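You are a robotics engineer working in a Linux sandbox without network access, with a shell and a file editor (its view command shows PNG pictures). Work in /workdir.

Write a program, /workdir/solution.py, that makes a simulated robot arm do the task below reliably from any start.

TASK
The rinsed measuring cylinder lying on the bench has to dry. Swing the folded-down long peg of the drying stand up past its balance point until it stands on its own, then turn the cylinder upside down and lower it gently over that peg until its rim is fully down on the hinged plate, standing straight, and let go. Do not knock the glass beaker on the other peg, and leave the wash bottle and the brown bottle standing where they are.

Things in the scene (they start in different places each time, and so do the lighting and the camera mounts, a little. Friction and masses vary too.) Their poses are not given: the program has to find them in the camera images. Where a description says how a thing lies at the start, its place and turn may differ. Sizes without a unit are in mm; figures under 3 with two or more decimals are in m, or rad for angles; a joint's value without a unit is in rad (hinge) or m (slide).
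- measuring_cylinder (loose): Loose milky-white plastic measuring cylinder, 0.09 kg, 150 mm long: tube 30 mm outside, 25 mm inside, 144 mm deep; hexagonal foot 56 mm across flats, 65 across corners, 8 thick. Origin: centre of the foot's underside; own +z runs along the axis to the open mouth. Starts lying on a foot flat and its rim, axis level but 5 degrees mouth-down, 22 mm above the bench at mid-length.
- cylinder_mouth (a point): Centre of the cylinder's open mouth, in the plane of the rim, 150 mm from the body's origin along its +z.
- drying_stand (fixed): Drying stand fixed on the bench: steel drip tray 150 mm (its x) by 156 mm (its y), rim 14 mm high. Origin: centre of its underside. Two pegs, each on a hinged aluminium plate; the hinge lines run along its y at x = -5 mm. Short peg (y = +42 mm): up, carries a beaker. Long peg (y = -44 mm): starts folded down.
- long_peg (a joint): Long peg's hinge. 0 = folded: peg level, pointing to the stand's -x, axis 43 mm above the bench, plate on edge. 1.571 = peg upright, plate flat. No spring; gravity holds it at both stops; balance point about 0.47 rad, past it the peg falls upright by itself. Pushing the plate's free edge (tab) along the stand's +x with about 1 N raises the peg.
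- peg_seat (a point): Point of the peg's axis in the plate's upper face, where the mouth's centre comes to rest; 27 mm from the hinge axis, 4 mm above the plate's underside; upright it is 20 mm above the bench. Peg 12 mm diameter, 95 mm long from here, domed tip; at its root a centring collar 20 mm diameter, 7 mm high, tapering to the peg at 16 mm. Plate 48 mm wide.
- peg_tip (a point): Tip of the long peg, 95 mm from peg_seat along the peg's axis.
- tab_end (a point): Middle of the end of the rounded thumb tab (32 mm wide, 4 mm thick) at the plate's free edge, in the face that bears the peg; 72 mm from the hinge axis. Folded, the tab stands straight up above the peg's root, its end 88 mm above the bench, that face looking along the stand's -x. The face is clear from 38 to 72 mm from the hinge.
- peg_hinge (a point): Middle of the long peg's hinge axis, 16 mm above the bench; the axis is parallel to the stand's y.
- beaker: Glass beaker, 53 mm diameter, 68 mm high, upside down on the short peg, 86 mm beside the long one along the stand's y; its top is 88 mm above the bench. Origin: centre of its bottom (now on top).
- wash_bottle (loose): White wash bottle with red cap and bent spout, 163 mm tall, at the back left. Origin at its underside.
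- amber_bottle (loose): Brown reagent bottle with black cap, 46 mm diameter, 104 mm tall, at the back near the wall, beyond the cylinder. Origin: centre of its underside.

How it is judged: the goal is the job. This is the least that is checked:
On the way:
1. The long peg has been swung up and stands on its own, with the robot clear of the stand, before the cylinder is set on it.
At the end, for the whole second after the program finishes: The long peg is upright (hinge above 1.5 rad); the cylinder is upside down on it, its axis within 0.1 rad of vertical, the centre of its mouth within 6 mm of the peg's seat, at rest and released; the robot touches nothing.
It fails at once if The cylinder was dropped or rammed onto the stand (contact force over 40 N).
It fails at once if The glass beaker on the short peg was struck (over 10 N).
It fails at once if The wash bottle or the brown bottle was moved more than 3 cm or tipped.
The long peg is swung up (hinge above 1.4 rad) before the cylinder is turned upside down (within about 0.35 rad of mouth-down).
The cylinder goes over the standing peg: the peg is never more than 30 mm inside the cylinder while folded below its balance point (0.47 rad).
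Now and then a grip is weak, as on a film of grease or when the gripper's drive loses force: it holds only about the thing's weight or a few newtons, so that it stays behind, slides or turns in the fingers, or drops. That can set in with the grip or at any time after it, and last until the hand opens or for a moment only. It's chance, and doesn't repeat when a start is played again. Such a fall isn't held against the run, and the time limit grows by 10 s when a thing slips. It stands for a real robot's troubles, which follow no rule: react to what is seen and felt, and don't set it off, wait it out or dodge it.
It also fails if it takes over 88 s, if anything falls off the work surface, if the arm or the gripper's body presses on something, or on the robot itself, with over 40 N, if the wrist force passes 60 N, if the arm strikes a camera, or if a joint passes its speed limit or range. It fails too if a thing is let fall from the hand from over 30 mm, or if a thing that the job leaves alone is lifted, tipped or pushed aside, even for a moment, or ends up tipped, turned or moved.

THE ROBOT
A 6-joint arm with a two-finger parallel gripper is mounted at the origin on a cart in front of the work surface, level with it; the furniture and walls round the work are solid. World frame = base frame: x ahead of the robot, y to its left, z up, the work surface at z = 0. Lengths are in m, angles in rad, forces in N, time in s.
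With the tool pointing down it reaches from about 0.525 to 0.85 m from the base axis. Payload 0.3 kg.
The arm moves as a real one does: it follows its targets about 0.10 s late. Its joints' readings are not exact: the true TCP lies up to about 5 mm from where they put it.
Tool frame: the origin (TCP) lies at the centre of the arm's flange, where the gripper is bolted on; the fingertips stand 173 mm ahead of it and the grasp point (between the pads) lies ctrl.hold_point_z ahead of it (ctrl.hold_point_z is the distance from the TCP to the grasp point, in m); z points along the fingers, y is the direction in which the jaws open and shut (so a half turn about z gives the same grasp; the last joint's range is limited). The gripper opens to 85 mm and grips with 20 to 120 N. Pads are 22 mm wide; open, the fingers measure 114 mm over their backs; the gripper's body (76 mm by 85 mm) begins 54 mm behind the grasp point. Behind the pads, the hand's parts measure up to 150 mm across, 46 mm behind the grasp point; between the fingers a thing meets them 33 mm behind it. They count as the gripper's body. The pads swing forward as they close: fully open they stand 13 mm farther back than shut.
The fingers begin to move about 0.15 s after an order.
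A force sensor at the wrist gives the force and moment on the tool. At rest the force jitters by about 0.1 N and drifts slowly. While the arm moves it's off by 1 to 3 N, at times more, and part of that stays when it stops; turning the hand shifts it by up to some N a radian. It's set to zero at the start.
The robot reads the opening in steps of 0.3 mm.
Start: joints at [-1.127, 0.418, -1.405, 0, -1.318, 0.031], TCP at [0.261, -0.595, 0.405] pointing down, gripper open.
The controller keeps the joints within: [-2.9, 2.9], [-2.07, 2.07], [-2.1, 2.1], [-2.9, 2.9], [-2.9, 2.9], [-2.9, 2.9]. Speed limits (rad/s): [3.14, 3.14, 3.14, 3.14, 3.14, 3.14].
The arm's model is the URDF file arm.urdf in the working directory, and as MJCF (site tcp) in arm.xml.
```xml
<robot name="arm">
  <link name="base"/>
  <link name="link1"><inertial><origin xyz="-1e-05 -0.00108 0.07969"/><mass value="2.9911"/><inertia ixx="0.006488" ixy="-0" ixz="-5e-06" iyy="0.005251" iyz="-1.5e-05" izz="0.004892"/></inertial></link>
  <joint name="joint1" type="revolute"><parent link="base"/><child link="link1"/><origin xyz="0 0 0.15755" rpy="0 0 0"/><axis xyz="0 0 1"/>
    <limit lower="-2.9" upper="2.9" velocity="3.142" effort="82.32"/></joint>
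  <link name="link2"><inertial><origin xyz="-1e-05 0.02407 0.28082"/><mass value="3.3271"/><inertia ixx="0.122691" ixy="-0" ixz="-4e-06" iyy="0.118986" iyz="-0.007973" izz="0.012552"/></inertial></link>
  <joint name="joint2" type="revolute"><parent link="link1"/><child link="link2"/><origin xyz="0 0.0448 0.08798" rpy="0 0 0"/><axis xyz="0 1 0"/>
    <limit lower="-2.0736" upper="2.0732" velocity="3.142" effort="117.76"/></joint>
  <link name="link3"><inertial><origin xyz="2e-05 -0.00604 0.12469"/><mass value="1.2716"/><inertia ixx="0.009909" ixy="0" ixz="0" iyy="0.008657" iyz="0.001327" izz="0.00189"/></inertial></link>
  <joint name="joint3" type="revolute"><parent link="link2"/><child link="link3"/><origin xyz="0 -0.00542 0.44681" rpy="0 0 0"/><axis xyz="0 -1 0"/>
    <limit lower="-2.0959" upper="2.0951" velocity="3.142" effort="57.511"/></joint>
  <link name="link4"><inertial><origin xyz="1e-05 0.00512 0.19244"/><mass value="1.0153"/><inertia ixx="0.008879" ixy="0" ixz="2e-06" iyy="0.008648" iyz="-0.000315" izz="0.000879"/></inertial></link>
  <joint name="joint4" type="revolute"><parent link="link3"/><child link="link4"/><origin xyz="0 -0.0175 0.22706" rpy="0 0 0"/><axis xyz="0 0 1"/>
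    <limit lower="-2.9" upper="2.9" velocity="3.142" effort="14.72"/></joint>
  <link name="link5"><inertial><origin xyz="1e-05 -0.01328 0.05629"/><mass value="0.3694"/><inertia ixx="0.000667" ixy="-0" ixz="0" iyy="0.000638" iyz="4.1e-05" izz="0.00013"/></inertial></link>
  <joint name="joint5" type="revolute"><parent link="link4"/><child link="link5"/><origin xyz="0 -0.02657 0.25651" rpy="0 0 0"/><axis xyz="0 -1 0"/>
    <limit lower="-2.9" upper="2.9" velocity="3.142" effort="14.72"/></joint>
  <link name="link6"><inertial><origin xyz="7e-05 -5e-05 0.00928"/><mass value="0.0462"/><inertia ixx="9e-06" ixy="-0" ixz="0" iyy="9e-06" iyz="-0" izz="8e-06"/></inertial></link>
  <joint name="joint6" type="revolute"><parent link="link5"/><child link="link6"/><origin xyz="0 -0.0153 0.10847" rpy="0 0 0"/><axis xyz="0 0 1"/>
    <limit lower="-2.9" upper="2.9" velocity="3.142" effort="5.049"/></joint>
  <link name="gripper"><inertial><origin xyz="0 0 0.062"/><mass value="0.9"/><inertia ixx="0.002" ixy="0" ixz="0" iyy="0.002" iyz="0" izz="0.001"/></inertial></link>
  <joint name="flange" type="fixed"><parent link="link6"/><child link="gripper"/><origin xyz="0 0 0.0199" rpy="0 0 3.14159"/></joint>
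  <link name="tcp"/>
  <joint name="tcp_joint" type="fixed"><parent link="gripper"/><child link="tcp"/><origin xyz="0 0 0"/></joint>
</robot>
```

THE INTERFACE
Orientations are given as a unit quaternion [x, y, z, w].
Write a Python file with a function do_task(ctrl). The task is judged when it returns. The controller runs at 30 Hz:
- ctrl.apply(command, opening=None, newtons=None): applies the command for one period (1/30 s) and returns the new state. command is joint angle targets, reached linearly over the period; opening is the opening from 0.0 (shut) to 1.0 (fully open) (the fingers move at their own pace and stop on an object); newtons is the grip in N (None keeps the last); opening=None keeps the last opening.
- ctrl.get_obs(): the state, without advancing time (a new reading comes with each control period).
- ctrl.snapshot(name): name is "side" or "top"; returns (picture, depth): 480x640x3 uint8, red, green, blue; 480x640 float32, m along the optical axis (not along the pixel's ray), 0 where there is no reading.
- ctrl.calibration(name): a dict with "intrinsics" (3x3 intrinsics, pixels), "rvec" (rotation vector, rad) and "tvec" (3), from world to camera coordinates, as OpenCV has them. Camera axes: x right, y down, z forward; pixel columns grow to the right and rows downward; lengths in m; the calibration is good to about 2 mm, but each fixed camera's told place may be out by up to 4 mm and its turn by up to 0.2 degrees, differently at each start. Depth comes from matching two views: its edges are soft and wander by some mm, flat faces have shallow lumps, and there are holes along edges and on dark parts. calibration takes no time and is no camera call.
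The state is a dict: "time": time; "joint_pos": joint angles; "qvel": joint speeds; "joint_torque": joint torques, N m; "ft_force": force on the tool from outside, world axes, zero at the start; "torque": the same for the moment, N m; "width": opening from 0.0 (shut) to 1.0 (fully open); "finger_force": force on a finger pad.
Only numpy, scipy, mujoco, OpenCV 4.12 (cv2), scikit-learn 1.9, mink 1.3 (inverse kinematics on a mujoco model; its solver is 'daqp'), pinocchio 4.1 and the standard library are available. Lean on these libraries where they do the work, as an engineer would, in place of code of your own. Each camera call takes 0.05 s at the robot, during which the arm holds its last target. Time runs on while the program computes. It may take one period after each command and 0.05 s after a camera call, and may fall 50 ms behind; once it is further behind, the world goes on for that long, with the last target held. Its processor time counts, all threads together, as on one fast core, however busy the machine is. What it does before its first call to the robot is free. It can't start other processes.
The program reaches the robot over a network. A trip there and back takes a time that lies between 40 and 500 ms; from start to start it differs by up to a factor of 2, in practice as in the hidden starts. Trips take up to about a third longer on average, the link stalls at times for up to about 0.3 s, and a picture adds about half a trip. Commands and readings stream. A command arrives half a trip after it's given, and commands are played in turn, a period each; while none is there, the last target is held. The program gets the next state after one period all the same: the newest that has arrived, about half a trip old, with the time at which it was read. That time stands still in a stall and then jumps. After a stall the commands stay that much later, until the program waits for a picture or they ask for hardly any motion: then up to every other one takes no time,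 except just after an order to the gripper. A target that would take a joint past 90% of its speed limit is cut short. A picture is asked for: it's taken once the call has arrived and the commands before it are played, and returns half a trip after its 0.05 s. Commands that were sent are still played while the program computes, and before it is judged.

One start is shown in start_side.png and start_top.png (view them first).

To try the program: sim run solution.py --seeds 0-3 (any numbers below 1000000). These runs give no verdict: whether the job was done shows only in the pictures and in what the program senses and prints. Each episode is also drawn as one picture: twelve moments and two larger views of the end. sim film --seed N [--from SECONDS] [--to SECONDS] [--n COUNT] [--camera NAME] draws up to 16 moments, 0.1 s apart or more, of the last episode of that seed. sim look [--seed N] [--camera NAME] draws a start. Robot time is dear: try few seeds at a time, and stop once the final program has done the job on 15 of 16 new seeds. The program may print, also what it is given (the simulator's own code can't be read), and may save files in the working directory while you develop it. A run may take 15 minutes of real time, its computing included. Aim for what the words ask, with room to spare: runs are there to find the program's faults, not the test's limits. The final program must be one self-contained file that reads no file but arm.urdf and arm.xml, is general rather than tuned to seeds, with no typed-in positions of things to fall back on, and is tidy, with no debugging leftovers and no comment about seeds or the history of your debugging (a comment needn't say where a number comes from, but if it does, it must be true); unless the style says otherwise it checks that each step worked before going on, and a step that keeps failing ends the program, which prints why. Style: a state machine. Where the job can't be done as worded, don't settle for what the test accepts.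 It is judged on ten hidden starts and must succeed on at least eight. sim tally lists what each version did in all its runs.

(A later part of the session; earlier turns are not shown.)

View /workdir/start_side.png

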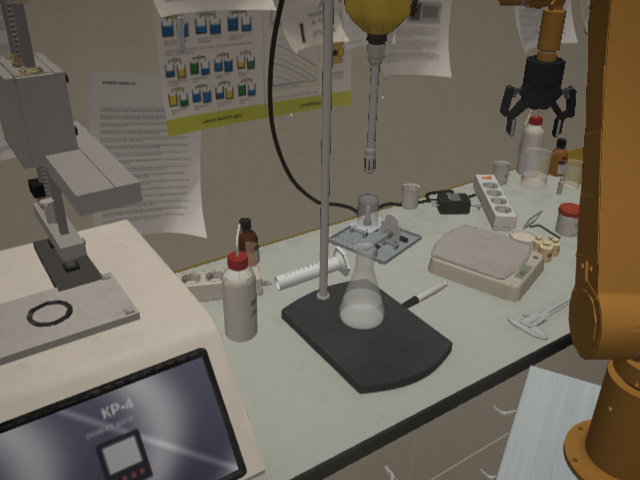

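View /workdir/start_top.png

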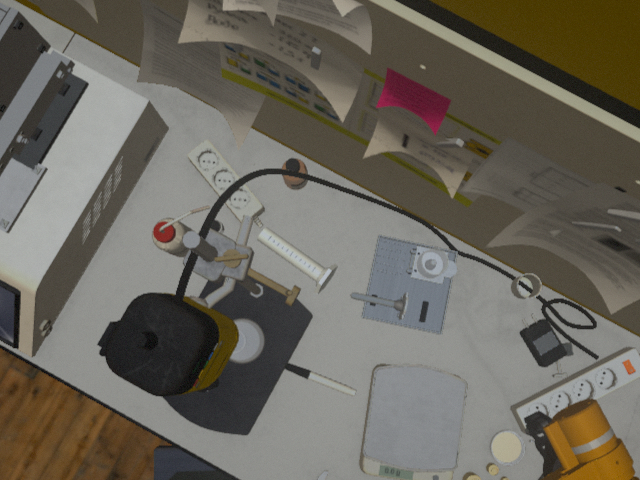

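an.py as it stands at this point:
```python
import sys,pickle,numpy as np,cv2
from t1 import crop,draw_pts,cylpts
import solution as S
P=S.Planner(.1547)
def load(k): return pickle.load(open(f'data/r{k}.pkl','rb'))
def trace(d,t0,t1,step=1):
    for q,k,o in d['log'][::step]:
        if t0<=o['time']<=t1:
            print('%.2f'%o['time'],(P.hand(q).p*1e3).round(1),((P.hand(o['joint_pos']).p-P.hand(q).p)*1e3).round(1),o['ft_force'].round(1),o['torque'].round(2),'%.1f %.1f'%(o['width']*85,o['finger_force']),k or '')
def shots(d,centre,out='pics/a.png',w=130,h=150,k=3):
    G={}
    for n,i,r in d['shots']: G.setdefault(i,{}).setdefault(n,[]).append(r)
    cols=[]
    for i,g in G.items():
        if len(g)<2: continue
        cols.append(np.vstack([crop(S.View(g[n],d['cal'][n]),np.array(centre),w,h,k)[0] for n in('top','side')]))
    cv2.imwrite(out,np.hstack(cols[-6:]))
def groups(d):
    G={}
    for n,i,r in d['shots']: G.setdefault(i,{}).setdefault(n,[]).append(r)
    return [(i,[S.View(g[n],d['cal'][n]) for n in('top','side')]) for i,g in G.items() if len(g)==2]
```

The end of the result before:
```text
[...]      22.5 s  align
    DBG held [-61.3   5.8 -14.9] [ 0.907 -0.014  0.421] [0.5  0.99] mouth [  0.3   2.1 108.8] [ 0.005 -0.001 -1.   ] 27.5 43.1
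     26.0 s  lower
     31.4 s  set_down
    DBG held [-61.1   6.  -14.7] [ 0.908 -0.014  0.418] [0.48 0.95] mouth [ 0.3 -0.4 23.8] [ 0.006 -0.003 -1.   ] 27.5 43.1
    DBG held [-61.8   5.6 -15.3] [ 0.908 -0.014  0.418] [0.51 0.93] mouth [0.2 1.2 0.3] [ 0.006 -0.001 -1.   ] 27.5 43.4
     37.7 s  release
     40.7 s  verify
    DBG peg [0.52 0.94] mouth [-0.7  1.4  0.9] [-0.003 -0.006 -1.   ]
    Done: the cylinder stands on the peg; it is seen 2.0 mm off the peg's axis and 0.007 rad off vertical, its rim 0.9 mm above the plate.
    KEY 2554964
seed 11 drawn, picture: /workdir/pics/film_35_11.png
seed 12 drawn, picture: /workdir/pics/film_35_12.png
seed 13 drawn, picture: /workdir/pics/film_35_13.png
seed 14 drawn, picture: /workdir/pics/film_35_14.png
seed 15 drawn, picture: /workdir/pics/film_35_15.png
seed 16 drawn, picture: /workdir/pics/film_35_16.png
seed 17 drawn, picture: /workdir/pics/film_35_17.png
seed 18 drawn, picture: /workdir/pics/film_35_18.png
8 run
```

View /workdir/pics/film_35_11.png

```bash
cd /workdir; cat > t15.py <<'E'
from an import *
rows=[]
for k in map(int,sys.argv[1:]):
    d=load(k);G=groups(d);top,side=G[0][1];st,_=S.find_stand(top,S.HeightMap(top));sh,_=S.side_camera_shift(side,st);side.eye=side.eye+sh
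    ims=[]
    i,V=G[3];V[1].eye=side.eye;V[0].compare_with(top);V[1].compare_with(side);h=P.hand(d['log'][i-1][2]['joint_pos'])
    sg=-np.sign(h.R[2,0]);ax=np.array([sg*.907,0,.42]);g=S.Pose(np.array([0,0,.01])-.056*ax,S.frame(S.EY,ax)).carried_by(h)
    for sk in (0,.02,.16):
        f=S.fit_cylinder(V,g,.056,[.02,.02,.02,sk,.1,.5]);print(k,f.pose.seen_from(h).p.round(4),f.pose.seen_from(h).z.round(3),np.round(f[1:],3))
    for v in V:
        im,o=crop(v,h.p-[0,0,.02],100,100,5);draw_pts(im,v,cylpts(v,f.pose)[::2],5,o,(255,0,0));ims.append(im)
    ims.append(crop(G[5][1][1],st.world(S.SEAT+.08*S.UP),100,100,5)[0])
    rows.append(np.vstack(ims))
cv2.imwrite('pics/a.png',np.hstack(rows))
E
python t15.py 11 16 17; python -c "
from an import *
trace(load(11),15.5,23,5);trace(load(11),28,37,8);print();trace(load(16),16,24,5)"
```

View /workdir/pics/a.png

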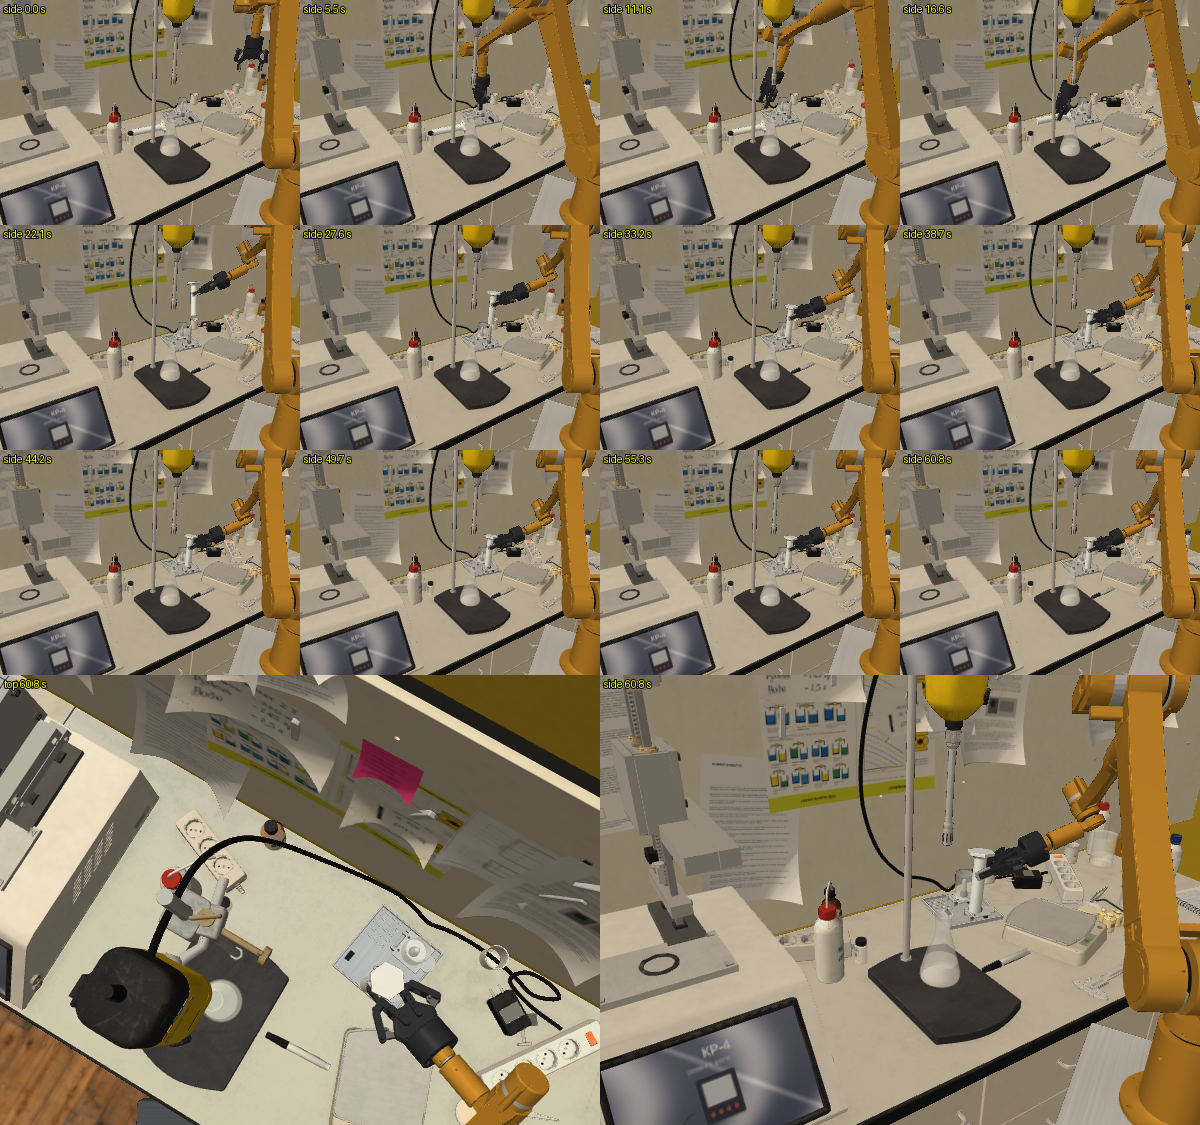

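```text
11 [-0.0486  0.0026 -0.0198] [ 0.908 -0.     0.419] [0.411 0.844]
11 [-0.049   0.0073 -0.0203] [ 0.906 -0.051  0.42 ] [0.429 0.884]
11 [-0.0492  0.018  -0.0207] [ 0.898 -0.14   0.417] [0.414 0.938]
16 [ 0.0529 -0.0025 -0.0146] [-0.938  0.     0.347] [0.488 0.873]
16 [ 0.0529 -0.0028 -0.0148] [-0.937  0.005  0.349] [0.49  0.869]
16 [ 0.0534 -0.0018 -0.0144] [-0.938  0.01   0.346] [0.495 0.856]
17 [ 0.0527 -0.0034 -0.0191] [-0.908 -0.     0.42 ] [0.442 0.91 ]
17 [ 0.0517 -0.0072 -0.0185] [-0.91   0.019  0.415] [0.472 0.893]
17 [ 0.0526 -0.0087 -0.0197] [-0.903  0.065  0.424] [0.461 0.926]
15.55 [ 563.5 -259.7   86.7] [-0.4  1.8 -4.7] [ 0.3  0.2 -0.9] [-0.17  0.2  -0.  ] 27.8 40.5 
15.72 [ 563.5 -259.7   86.7] [-1.3  0.6 -0.8] [ 0.4 -0.2 -0.4] [-0.18  0.2   0.  ] 27.8 40.5 
16.67 [ 563.5 -259.7   88.1] [ 0.  -0.2 -1. ] [ 0.2  0.1 -0.8] [-0.18  0.2  -0.  ] 27.8 40.5 
16.83 [ 563.5 -259.7   92.2] [-0.  -0.3 -4.9] [-0.1  0.3 -0.6] [-0.18  0.21 -0.  ] 27.8 40.6 
17.00 [ 563.5 -259.7   98.5] [ 1.4 -0.8 -7.2] [ 0.3  0.2 -1.2] [-0.19  0.21  0.01] 27.8 40.6 
17.17 [ 563.5 -259.7  106.6] [ 3.6 -2.3 -7.2] [ 0.6 -1.1 -0.6] [-0.21  0.25  0.  ] 27.8 40.6 
17.33 [ 563.5 -259.7  116.2] [ 3.9 -2.7 -8.4] [ 0.5 -0.9 -0.3] [-0.23  0.28  0.01] 27.8 40.6 
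17.50 [ 563.5 -259.7  126.9] [ 3.7 -2.8 -9.8] [ 0.3 -0.6 -0.1] [-0.25  0.31 -0.  ] 27.8 40.6 
17.67 [ 563.5 -259.7  138.3] [  3.6  -2.8 -10.6] [-0.1 -1.6 -1.5] [-0.29  0.34  0.  ] 27.8 40.7 
17.83 [ 563.5 -259.7  150.1] [  3.4  -2.9 -11.1] [ 0.1 -0.6 -0.2] [-0.32  0.38 -0.  ] 27.8 40.7 
18.00 [ 563.5 -259.7  161.7] [  3.2  -3.  -11.1] [-0.6 -1.3 -1.7] [-0.35  0.43 -0.01] 27.8 40.7 
18.17 [ 563.5 -259.7  173. ] [  2.9  -3.1 -10.8] [-1.1 -1.  -0.8] [-0.38  0.46 -0.02] 27.8 40.7 
18.33 [ 563.5 -259.7  183.4] [ 2.8 -3.1 -9.3] [-0.5 -0.4 -1.1] [-0.41  0.5  -0.01] 27.8 40.7 
18.50 [ 563.5 -259.7  192.6] [ 2.8 -3.3 -6.2] [ 0.  -0.4 -1.9] [-0.42  0.53  0.  ] 27.8 40.7 
18.67 [ 563.5 -259.7  200.3] [ 2.8 -3.5 -2.1] [-0.6 -0.  -1.6] [-0.42  0.54 -0.01] 27.8 40.7 
18.83 [ 563.5 -259.7  205.9] [ 2.6 -3.4  0.2] [-0.5 -0.2 -0.2] [-0.44  0.57 -0.  ] 27.8 40.7 
19.00 [ 563.5 -259.7  209.3] [ 2.5 -3.3  2.7] [-0.6 -0.4 -1.4] [-0.45  0.58 -0.  ] 27.8 40.6 
19.17 [ 563.5 -259.7  210.5] [ 2.4 -3.3  4.9] [-0.5  0.3 -0.9] [-0.46  0.59 -0.  ] 27.8 40.6 
19.33 [ 563.5 -259.7  225.6] [  1.7  -2.2 -10.6] [-0.4  0.1 -1.8] [-0.47  0.62 -0.  ] 27.8 40.6 
19.50 [ 563.5 -259.7  249.9] [  0.6  -0.2 -30.3] [-0.2 -0.1 -2.3] [-0.5   0.63 -0.02] 27.8 40.6 
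19.67 [ 563.5 -259.7  268.1] [ -1.9   1.8 -27.3] [-0.7 -0.3 -1.5] [-0.47  0.62  0.01] 27.8 40.6 
19.83 [ 562.8 -261.1  270.3] [-0.1  1.2 -5.2] [-0.6 -0.6 -0.9] [-0.43  0.54 -0.01] 27.8 40.6 
20.00 [ 555.4 -274.8  270.3] [ 7.4 14.4  0.5] [-0.1  0.4 -2. ] [-0.46  0.6   0.01] 27.8 40.6 
20.17 [ 542.  -299.7  270.3] [15.3 29.9  3.5] [ 0.2  0.4 -1.4] [-0.43  0.56  0.02] 27.8 40.6 
20.33 [ 525.1 -331.2  270.3] [19.7 37.1  2.2] [-0.5  0.1 -1.2] [-0.45  0.59  0.  ] 27.8 40.6 
20.50 [ 507.1 -364.8  270.3] [21.  39.1  0.9] [-0.6  0.9 -1.3] [-0.46  0.59  0.  ] 27.8 40.6 
20.67 [ 490.4 -395.8  270.3] [19.6 36.3  0.7] [-0.6 -0.6 -1.4] [-0.46  0.6  -0.01] 27.8 40.6 
20.83 [ 477.5 -419.7  270.3] [15.2 28.4  0.6] [-0.8 -0.8 -1. ] [-0.47  0.6  -0.01] 27.8 40.6 
21.00 [ 470.9 -432.   270.3] [ 8.  15.1  0.4] [-1.3 -0.6 -0.9] [-0.47  0.6  -0.02] 27.8 40.6 
21.17 [ 470.5 -432.8  270.3] [ 0.7  1.5 -0. ] [-0.4 -1.2 -0.6] [-0.48  0.6  -0.03] 27.8 40.6 
21.33 [ 470.5 -432.8  270.3] [-0.3 -0.3 -0.1] [-0.1 -0.3 -1.3] [-0.46  0.59 -0.  ] 27.8 40.6 
21.50 [ 470.5 -432.8  270.3] [-0.3 -0.3 -0.1] [-0.3 -0.5 -1.6] [-0.46  0.59  0.  ] 27.8 40.6 
21.67 [ 470.5 -432.8  270.3] [-0.3 -0.3 -0.1] [-0.9  0.4 -1.3] [-0.45  0.6  -0.  ] 27.8 40.6 
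21.83 [ 470.5 -432.8  270.3] [-0.3 -0.3 -0.1] [-1.4 -0.5 -1.2] [-0.45  0.59 -0.01] 27.8 40.6 
22.00 [ 470.5 -432.8  270.3] [-0.3 -0.3 -0.1] [-1.   0.2 -1. ] [-0.46  0.6  -0.  ] 27.8 40.5 
28.07 [ 471.  -429.8  225.8] [-0.7 -0.5 -0. ] [-0.5 -0.2 -1.2] [-0.47  0.6   0.  ] 27.8 40.6 
28.34 [ 471.7 -429.4  225.8] [-1.1 -1.4 -0.1] [-0.6  0.1 -1.2] [-0.47  0.61 -0.  ] 27.8 40.6 
28.61 [ 471.7 -429.4  224.4] [-1.2 -1.   0.9] [-1.1  0.1 -1. ] [-0.47  0.62 -0.01] 27.8 40.6 
28.88 [ 471.7 -429.4  221.2] [-0.6 -0.7  3.3] [-0.6 -0.4 -0.9] [-0.47  0.61 -0.  ] 27.8 40.6 
29.14 [ 471.7 -429.4  218.1] [-0.  -0.   2.5] [-0.8 -0.1 -1.4] [-0.48  0.61  0.  ] 27.8 40.6 
29.41 [ 471.7 -429.4  214.9] [0.  0.  2.3] [-0.8 -0.3 -1.1] [-0.47  0.62 -0.01] 27.8 40.6 
29.68 [ 471.7 -429.4  211.9] [0.  0.1 2.2] [-1.  -0.2 -1.3] [-0.48  0.61 -0.  ] 27.8 40.6 
29.94 [ 471.7 -429.4  208.7] [0.2 0.1 2.6] [-0.7  0.4  0.1] [-0.28  0.45  0.05] 27.8 40.3 
30.21 [ 471.7 -428.9  207.3] [ 0.4 -0.2  2.5] [-0.7  2.4  4.5] [ 0.53 -0.22  0.29] 27.8 39.2 
30.48 [ 471.9 -427.2  206.9] [ 0.3 -0.5 -0.2] [-0.1  2.6 -0.8] [-0.04  0.47  0.27] 27.8 39.1 
30.74 [ 472.5 -425.6  204.2] [-0.3 -1.2  1.2] [-0.   2.  -0.3] [-0.06  0.41  0.21] 27.8 39.4 
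31.01 [ 472.8 -424.8  199.7] [-0.3 -0.8  3.7] [-0.3  0.8 -0.6] [-0.22  0.51  0.15] 27.8 39.7 
31.27 [ 472.9 -424.5  195. ] [-0.3 -0.4  3.7] [-0.6  1.1 -1. ] [-0.26  0.54  0.12] 27.8 39.8 
31.54 [ 473.  -424.2  189.8] [-0.3 -0.1  3.5] [-0.5  1.5 -0.7] [-0.23  0.51  0.15] 27.8 39.8 
31.81 [ 473.2 -423.6  184.9] [-0.5 -0.3  3.2] [ 0.1  1.4 -0.7] [-0.19  0.5   0.19] 27.8 39.6 
32.08 [ 473.5 -423.   180.1] [-0.3 -0.5  3.4] [-0.4  1.6 -0.7] [-0.22  0.51  0.17] 27.8 39.7 
32.34 [ 473.7 -422.6  175.3] [-0.1 -0.2  3.5] [-0.8  0.7 -0.9] [-0.24  0.52  0.16] 27.8 39.8 
32.61 [ 473.7 -422.2  170.3] [-0.  -0.2  3.6] [-0.3  1.7 -0.5] [-0.17  0.49  0.21] 27.8 39.6 
32.88 [ 474.  -421.2  165.5] [-0.2 -0.7  3.4] [-0.2  2.  -0.7] [-0.16  0.49  0.22] 27.8 39.6 
33.14 [ 474.3 -420.3  160.7] [-0.2 -0.8  3.5] [-0.6  1.  -1. ] [-0.29  0.54  0.14] 27.8 40.0 
33.41 [ 474.3 -420.2  155.5] [-0.1 -0.3  3.8] [-0.3  0.8 -1.2] [-0.35  0.56  0.09] 27.8 40.2 
33.67 [ 474.3 -420.1  150.3] [-0.   0.1  3.8] [-0.2  1.2 -0.9] [-0.27  0.52  0.16] 27.8 40.0 
33.94 [ 474.4 -419.7  145.3] [0.  0.1 3.6] [-0.1  2.2 -0.3] [-0.16  0.47  0.26] 27.8 39.8 
34.21 [ 474.4 -419.7  142.9] [0.1 0.5 1.3] [-0.1  3.2 -0.3] [-0.02  0.4   0.39] 27.8 39.6 
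35.40 [ 473.6 -422.7  142.9] [ 1.   3.5 -0.2] [-0.3  5.   0.1] [0.18 0.36 0.59] 27.8 39.3 
35.67 [ 472.  -428.3  142.9] [ 2.7  8.7 -1.9] [0.1 9.5 0.3] [0.6 0.3 1.1] 27.8 38.8 
35.93 [ 471.7 -429.   142.3] [ 2.2  8.7 -1.9] [ 0.8 14.9  1.1] [1.25 0.15 1.81] 27.8 40.5 
36.20 [ 471.8 -428.   142.2] [ 2.1  7.7 -1.8] [ 0.6 14.9  1.9] [1.32 0.07 1.83] 27.8 40.5 
36.47 [ 471.8 -428.   143.7] [ 2.1  7.7 -3.3] [ 0.7 14.9  1.8] [1.32 0.07 1.82] 27.8 40.5 
36.73 [ 471.8 -428.   143.7] [ 2.1  7.7 -3.4] [ 0.6 14.8  1.9] [1.33 0.07 1.83] 27.8 40.5 
37.00 [ 471.8 -428.   143.7] [ 2.1  7.7 -3.4] [ 0.6 14.8  1.8] [1.32 0.06 1.82] 27.8 40.5 

16.14 [ 576.8 -289.8   86.8] [ 1.3  2.8 -8.9] [ 0.3  0.4 -0.8] [-0.16  0.2   0.01] 27.8 43.0 
16.31 [ 576.8 -289.8   86.8] [-1.5  1.  -1.4] [-0.6  0.4 -1. ] [-0.17  0.22  0.02] 27.8 43.0 
17.37 [ 576.8 -289.8   86.9] [ 0.  -0.3  0.2] [-0.5  0.3 -1. ] [-0.16  0.22  0.02] 27.8 43.0 
17.53 [ 576.8 -289.8   87.9] [ 0.  -0.2 -0.8] [-0.5  0.4 -1.1] [-0.16  0.22  0.03] 27.8 43.0 
17.70 [ 576.8 -289.8   89.7] [ 0.6 -0.1 -2.1] [-0.3  0.9 -1.5] [-0.16  0.24  0.03] 27.8 43.0 
17.86 [ 576.8 -289.8   92.2] [ 2.9 -1.6 -1.1] [-0.3  0.5 -0.9] [-0.18  0.23  0.01] 27.8 42.9 
18.03 [ 576.8 -289.8   95.4] [ 3.  -1.5 -1.7] [-1.2  0.4 -0.6] [-0.18  0.27  0.02] 28.4 18.3 
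18.20 [ 576.8 -289.8   99.1] [ 2.9 -1.5 -2.4] [-0.2 -0.3 -1.3] [-0.21  0.3   0.02] 27.5 45.9 
18.37 [ 576.8 -289.8  103.2] [ 3.  -1.5 -2.9] [ 0.3  0.5 -0.5] [-0.19  0.32  0.02] 27.5 45.9 
18.53 [ 576.8 -289.8  107.7] [ 2.9 -1.5 -3.3] [-0.3  0.  -1. ] [-0.21  0.34  0.  ] 27.5 45.9 
18.69 [ 576.8 -289.8  112.5] [ 2.9 -1.5 -3.8] [-0.   0.1 -0.8] [-0.23  0.38  0.01] 27.5 46.0 
18.87 [ 576.8 -289.8  117.5] [ 2.9 -1.5 -3.8] [-0.3 -0.5 -1. ] [-0.24  0.4   0.  ] 27.5 46.0 
19.03 [ 576.8 -289.8  122.6] [ 3.1 -2.1 -4. ] [ 0.3  0.2 -2.3] [-0.22  0.45 -0.  ] 27.5 46.0 
19.20 [ 576.8 -289.8  127.7] [ 3.3 -3.  -4.1] [ 0.3 -0.9 -1.3] [-0.23  0.47  0.  ] 27.5 46.0 
19.36 [ 576.8 -289.8  132.7] [ 3.1 -3.  -4.3] [ 0.1  0.7 -0.4] [-0.24  0.5   0.  ] 27.5 46.0 
19.53 [ 576.8 -289.8  137.6] [ 3. -3. -4.] [ 1.  -0.4 -0.6] [-0.26  0.52 -0.01] 27.5 46.0 
19.70 [ 576.8 -289.8  142.2] [ 2.9 -3.  -3.4] [ 0.8 -0.3 -1.5] [-0.27  0.55 -0.  ] 27.5 46.0 
19.87 [ 576.8 -289.8  146.5] [ 3.  -3.2 -1.7] [ 0.3  0.2 -1.1] [-0.24  0.57  0.01] 27.5 46.0 
20.03 [ 576.8 -289.8  150.3] [ 3.1 -3.5  1. ] [ 0.9  0.  -1.5] [-0.26  0.58  0.  ] 27.5 46.0 
20.20 [ 576.8 -289.8  153.6] [ 3.2 -3.7  3. ] [ 1.   0.7 -1.3] [-0.25  0.63  0.01] 27.5 46.0 
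20.37 [ 576.8 -289.8  156.3] [ 3.1 -3.6  3.6] [ 0.6  0.2 -0.5] [-0.28  0.63  0.01] 27.5 46.0 
20.53 [ 576.8 -289.8  158.4] [ 3.  -3.6  4.3] [ 0.9  0.1 -0.3] [-0.28  0.64  0.01] 27.5 46.0 
20.70 [ 576.8 -289.8  159.6] [ 2.9 -3.6  5.1] [ 0.6  0.4 -0.1] [-0.28  0.63  0.01] 27.5 46.0 
20.87 [ 576.8 -289.8  160. ] [ 2.9 -3.6  6.1] [ 0.5  0.1 -0.6] [-0.3   0.64  0.  ] 27.5 46.0 
21.03 [ 576.8 -289.8  171. ] [ 1.8 -2.2 -6.7] [ 0.1  0.2 -0.4] [-0.3   0.66  0.01] 27.5 46.0 
21.20 [ 576.8 -289.8  197.5] [  0.7  -0.7 -31.6] [-0.   0.8 -1. ] [-0.33  0.71  0.  ] 27.5 46.0 
21.36 [ 576.8 -289.8  229.4] [ -1.7   0.5 -43.7] [ 0.1 -0.3 -1.1] [-0.29  0.65  0.02] 27.5 46.0 
21.53 [ 576.8 -289.8  257. ] [ -3.6   0.5 -39.8] [-0.8 -0.4 -0.4] [-0.29  0.63  0.02] 27.5 46.0 
21.70 [ 576.8 -289.8  270.1] [ -3.8  -0.9 -23.5] [-0.   1.9  0.8] [-0.27  0.63  0.02] 27.5 46.0 
21.87 [ 572.8 -294.7  270.3] [ 1.2  3.8 -5.3] [-0.5  1.6  0.8] [-0.26  0.6   0.02] 27.5 46.0 
22.02 [ 559.  -312.1  270.3] [15.  21.1 -1.5] [ 0.5  0.9 -0.8] [-0.27  0.64  0.04] 27.5 46.0 
22.20 [ 538.8 -337.6  270.3] [24.1 32.2  2.8] [0.4 1.  0.9] [-0.26  0.61  0.04] 27.5 46.0 
22.37 [ 515.9 -366.4  270.3] [27.4 35.3  2.7] [-0.6  0.8 -0.1] [-0.29  0.65  0.01] 27.5 46.0 
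22.53 [ 494.2 -393.6  270.3] [26.3 33.7  2.5] [-0.2 -0.4 -0.4] [-0.3   0.64  0.  ] 27.5 46.0 
22.70 [ 477.5 -414.7  270.3] [20.9 26.6  2.5] [-0.3  0.4  0.9] [-0.28  0.65  0.02] 27.5 46.0 
22.87 [ 469.5 -424.7  270.3] [10.8 13.6  1.8] [ 1.3 -0.6 -0.7] [-0.31  0.65 -0.  ] 27.5 46.0 
23.03 [ 469.3 -425.   270.3] [1.  1.1 0.5] [ 0.1 -0.3 -0.1] [-0.3   0.65 -0.  ] 27.5 46.0 
23.20 [ 469.3 -425.   270.3] [-0.2 -0.1  0.2] [0.5 0.5 0. ] [-0.28  0.64  0.03] 27.5 46.0 
23.37 [ 469.3 -425.   270.3] [-0.2 -0.1  0.2] [ 0.6 -0.2 -0.1] [-0.28  0.64  0.01] 27.5 46.0 
23.53 [ 469.3 -425.   270.3] [-0.2 -0.1  0.2] [ 0.  -0.7 -0.3] [-0.29  0.66  0.  ] 27.5 46.0 
23.70 [ 469.3 -425.   270.3] [-0.2 -0.1  0.2] [ 0.9 -0.4 -0.2] [-0.28  0.64  0.01] 27.5 46.0 
23.87 [ 469.3 -425.   270.3] [-0.2 -0.1  0.1] [ 0.7  0.2 -0.3] [-0.27  0.64  0.01] 27.5 46.0
```

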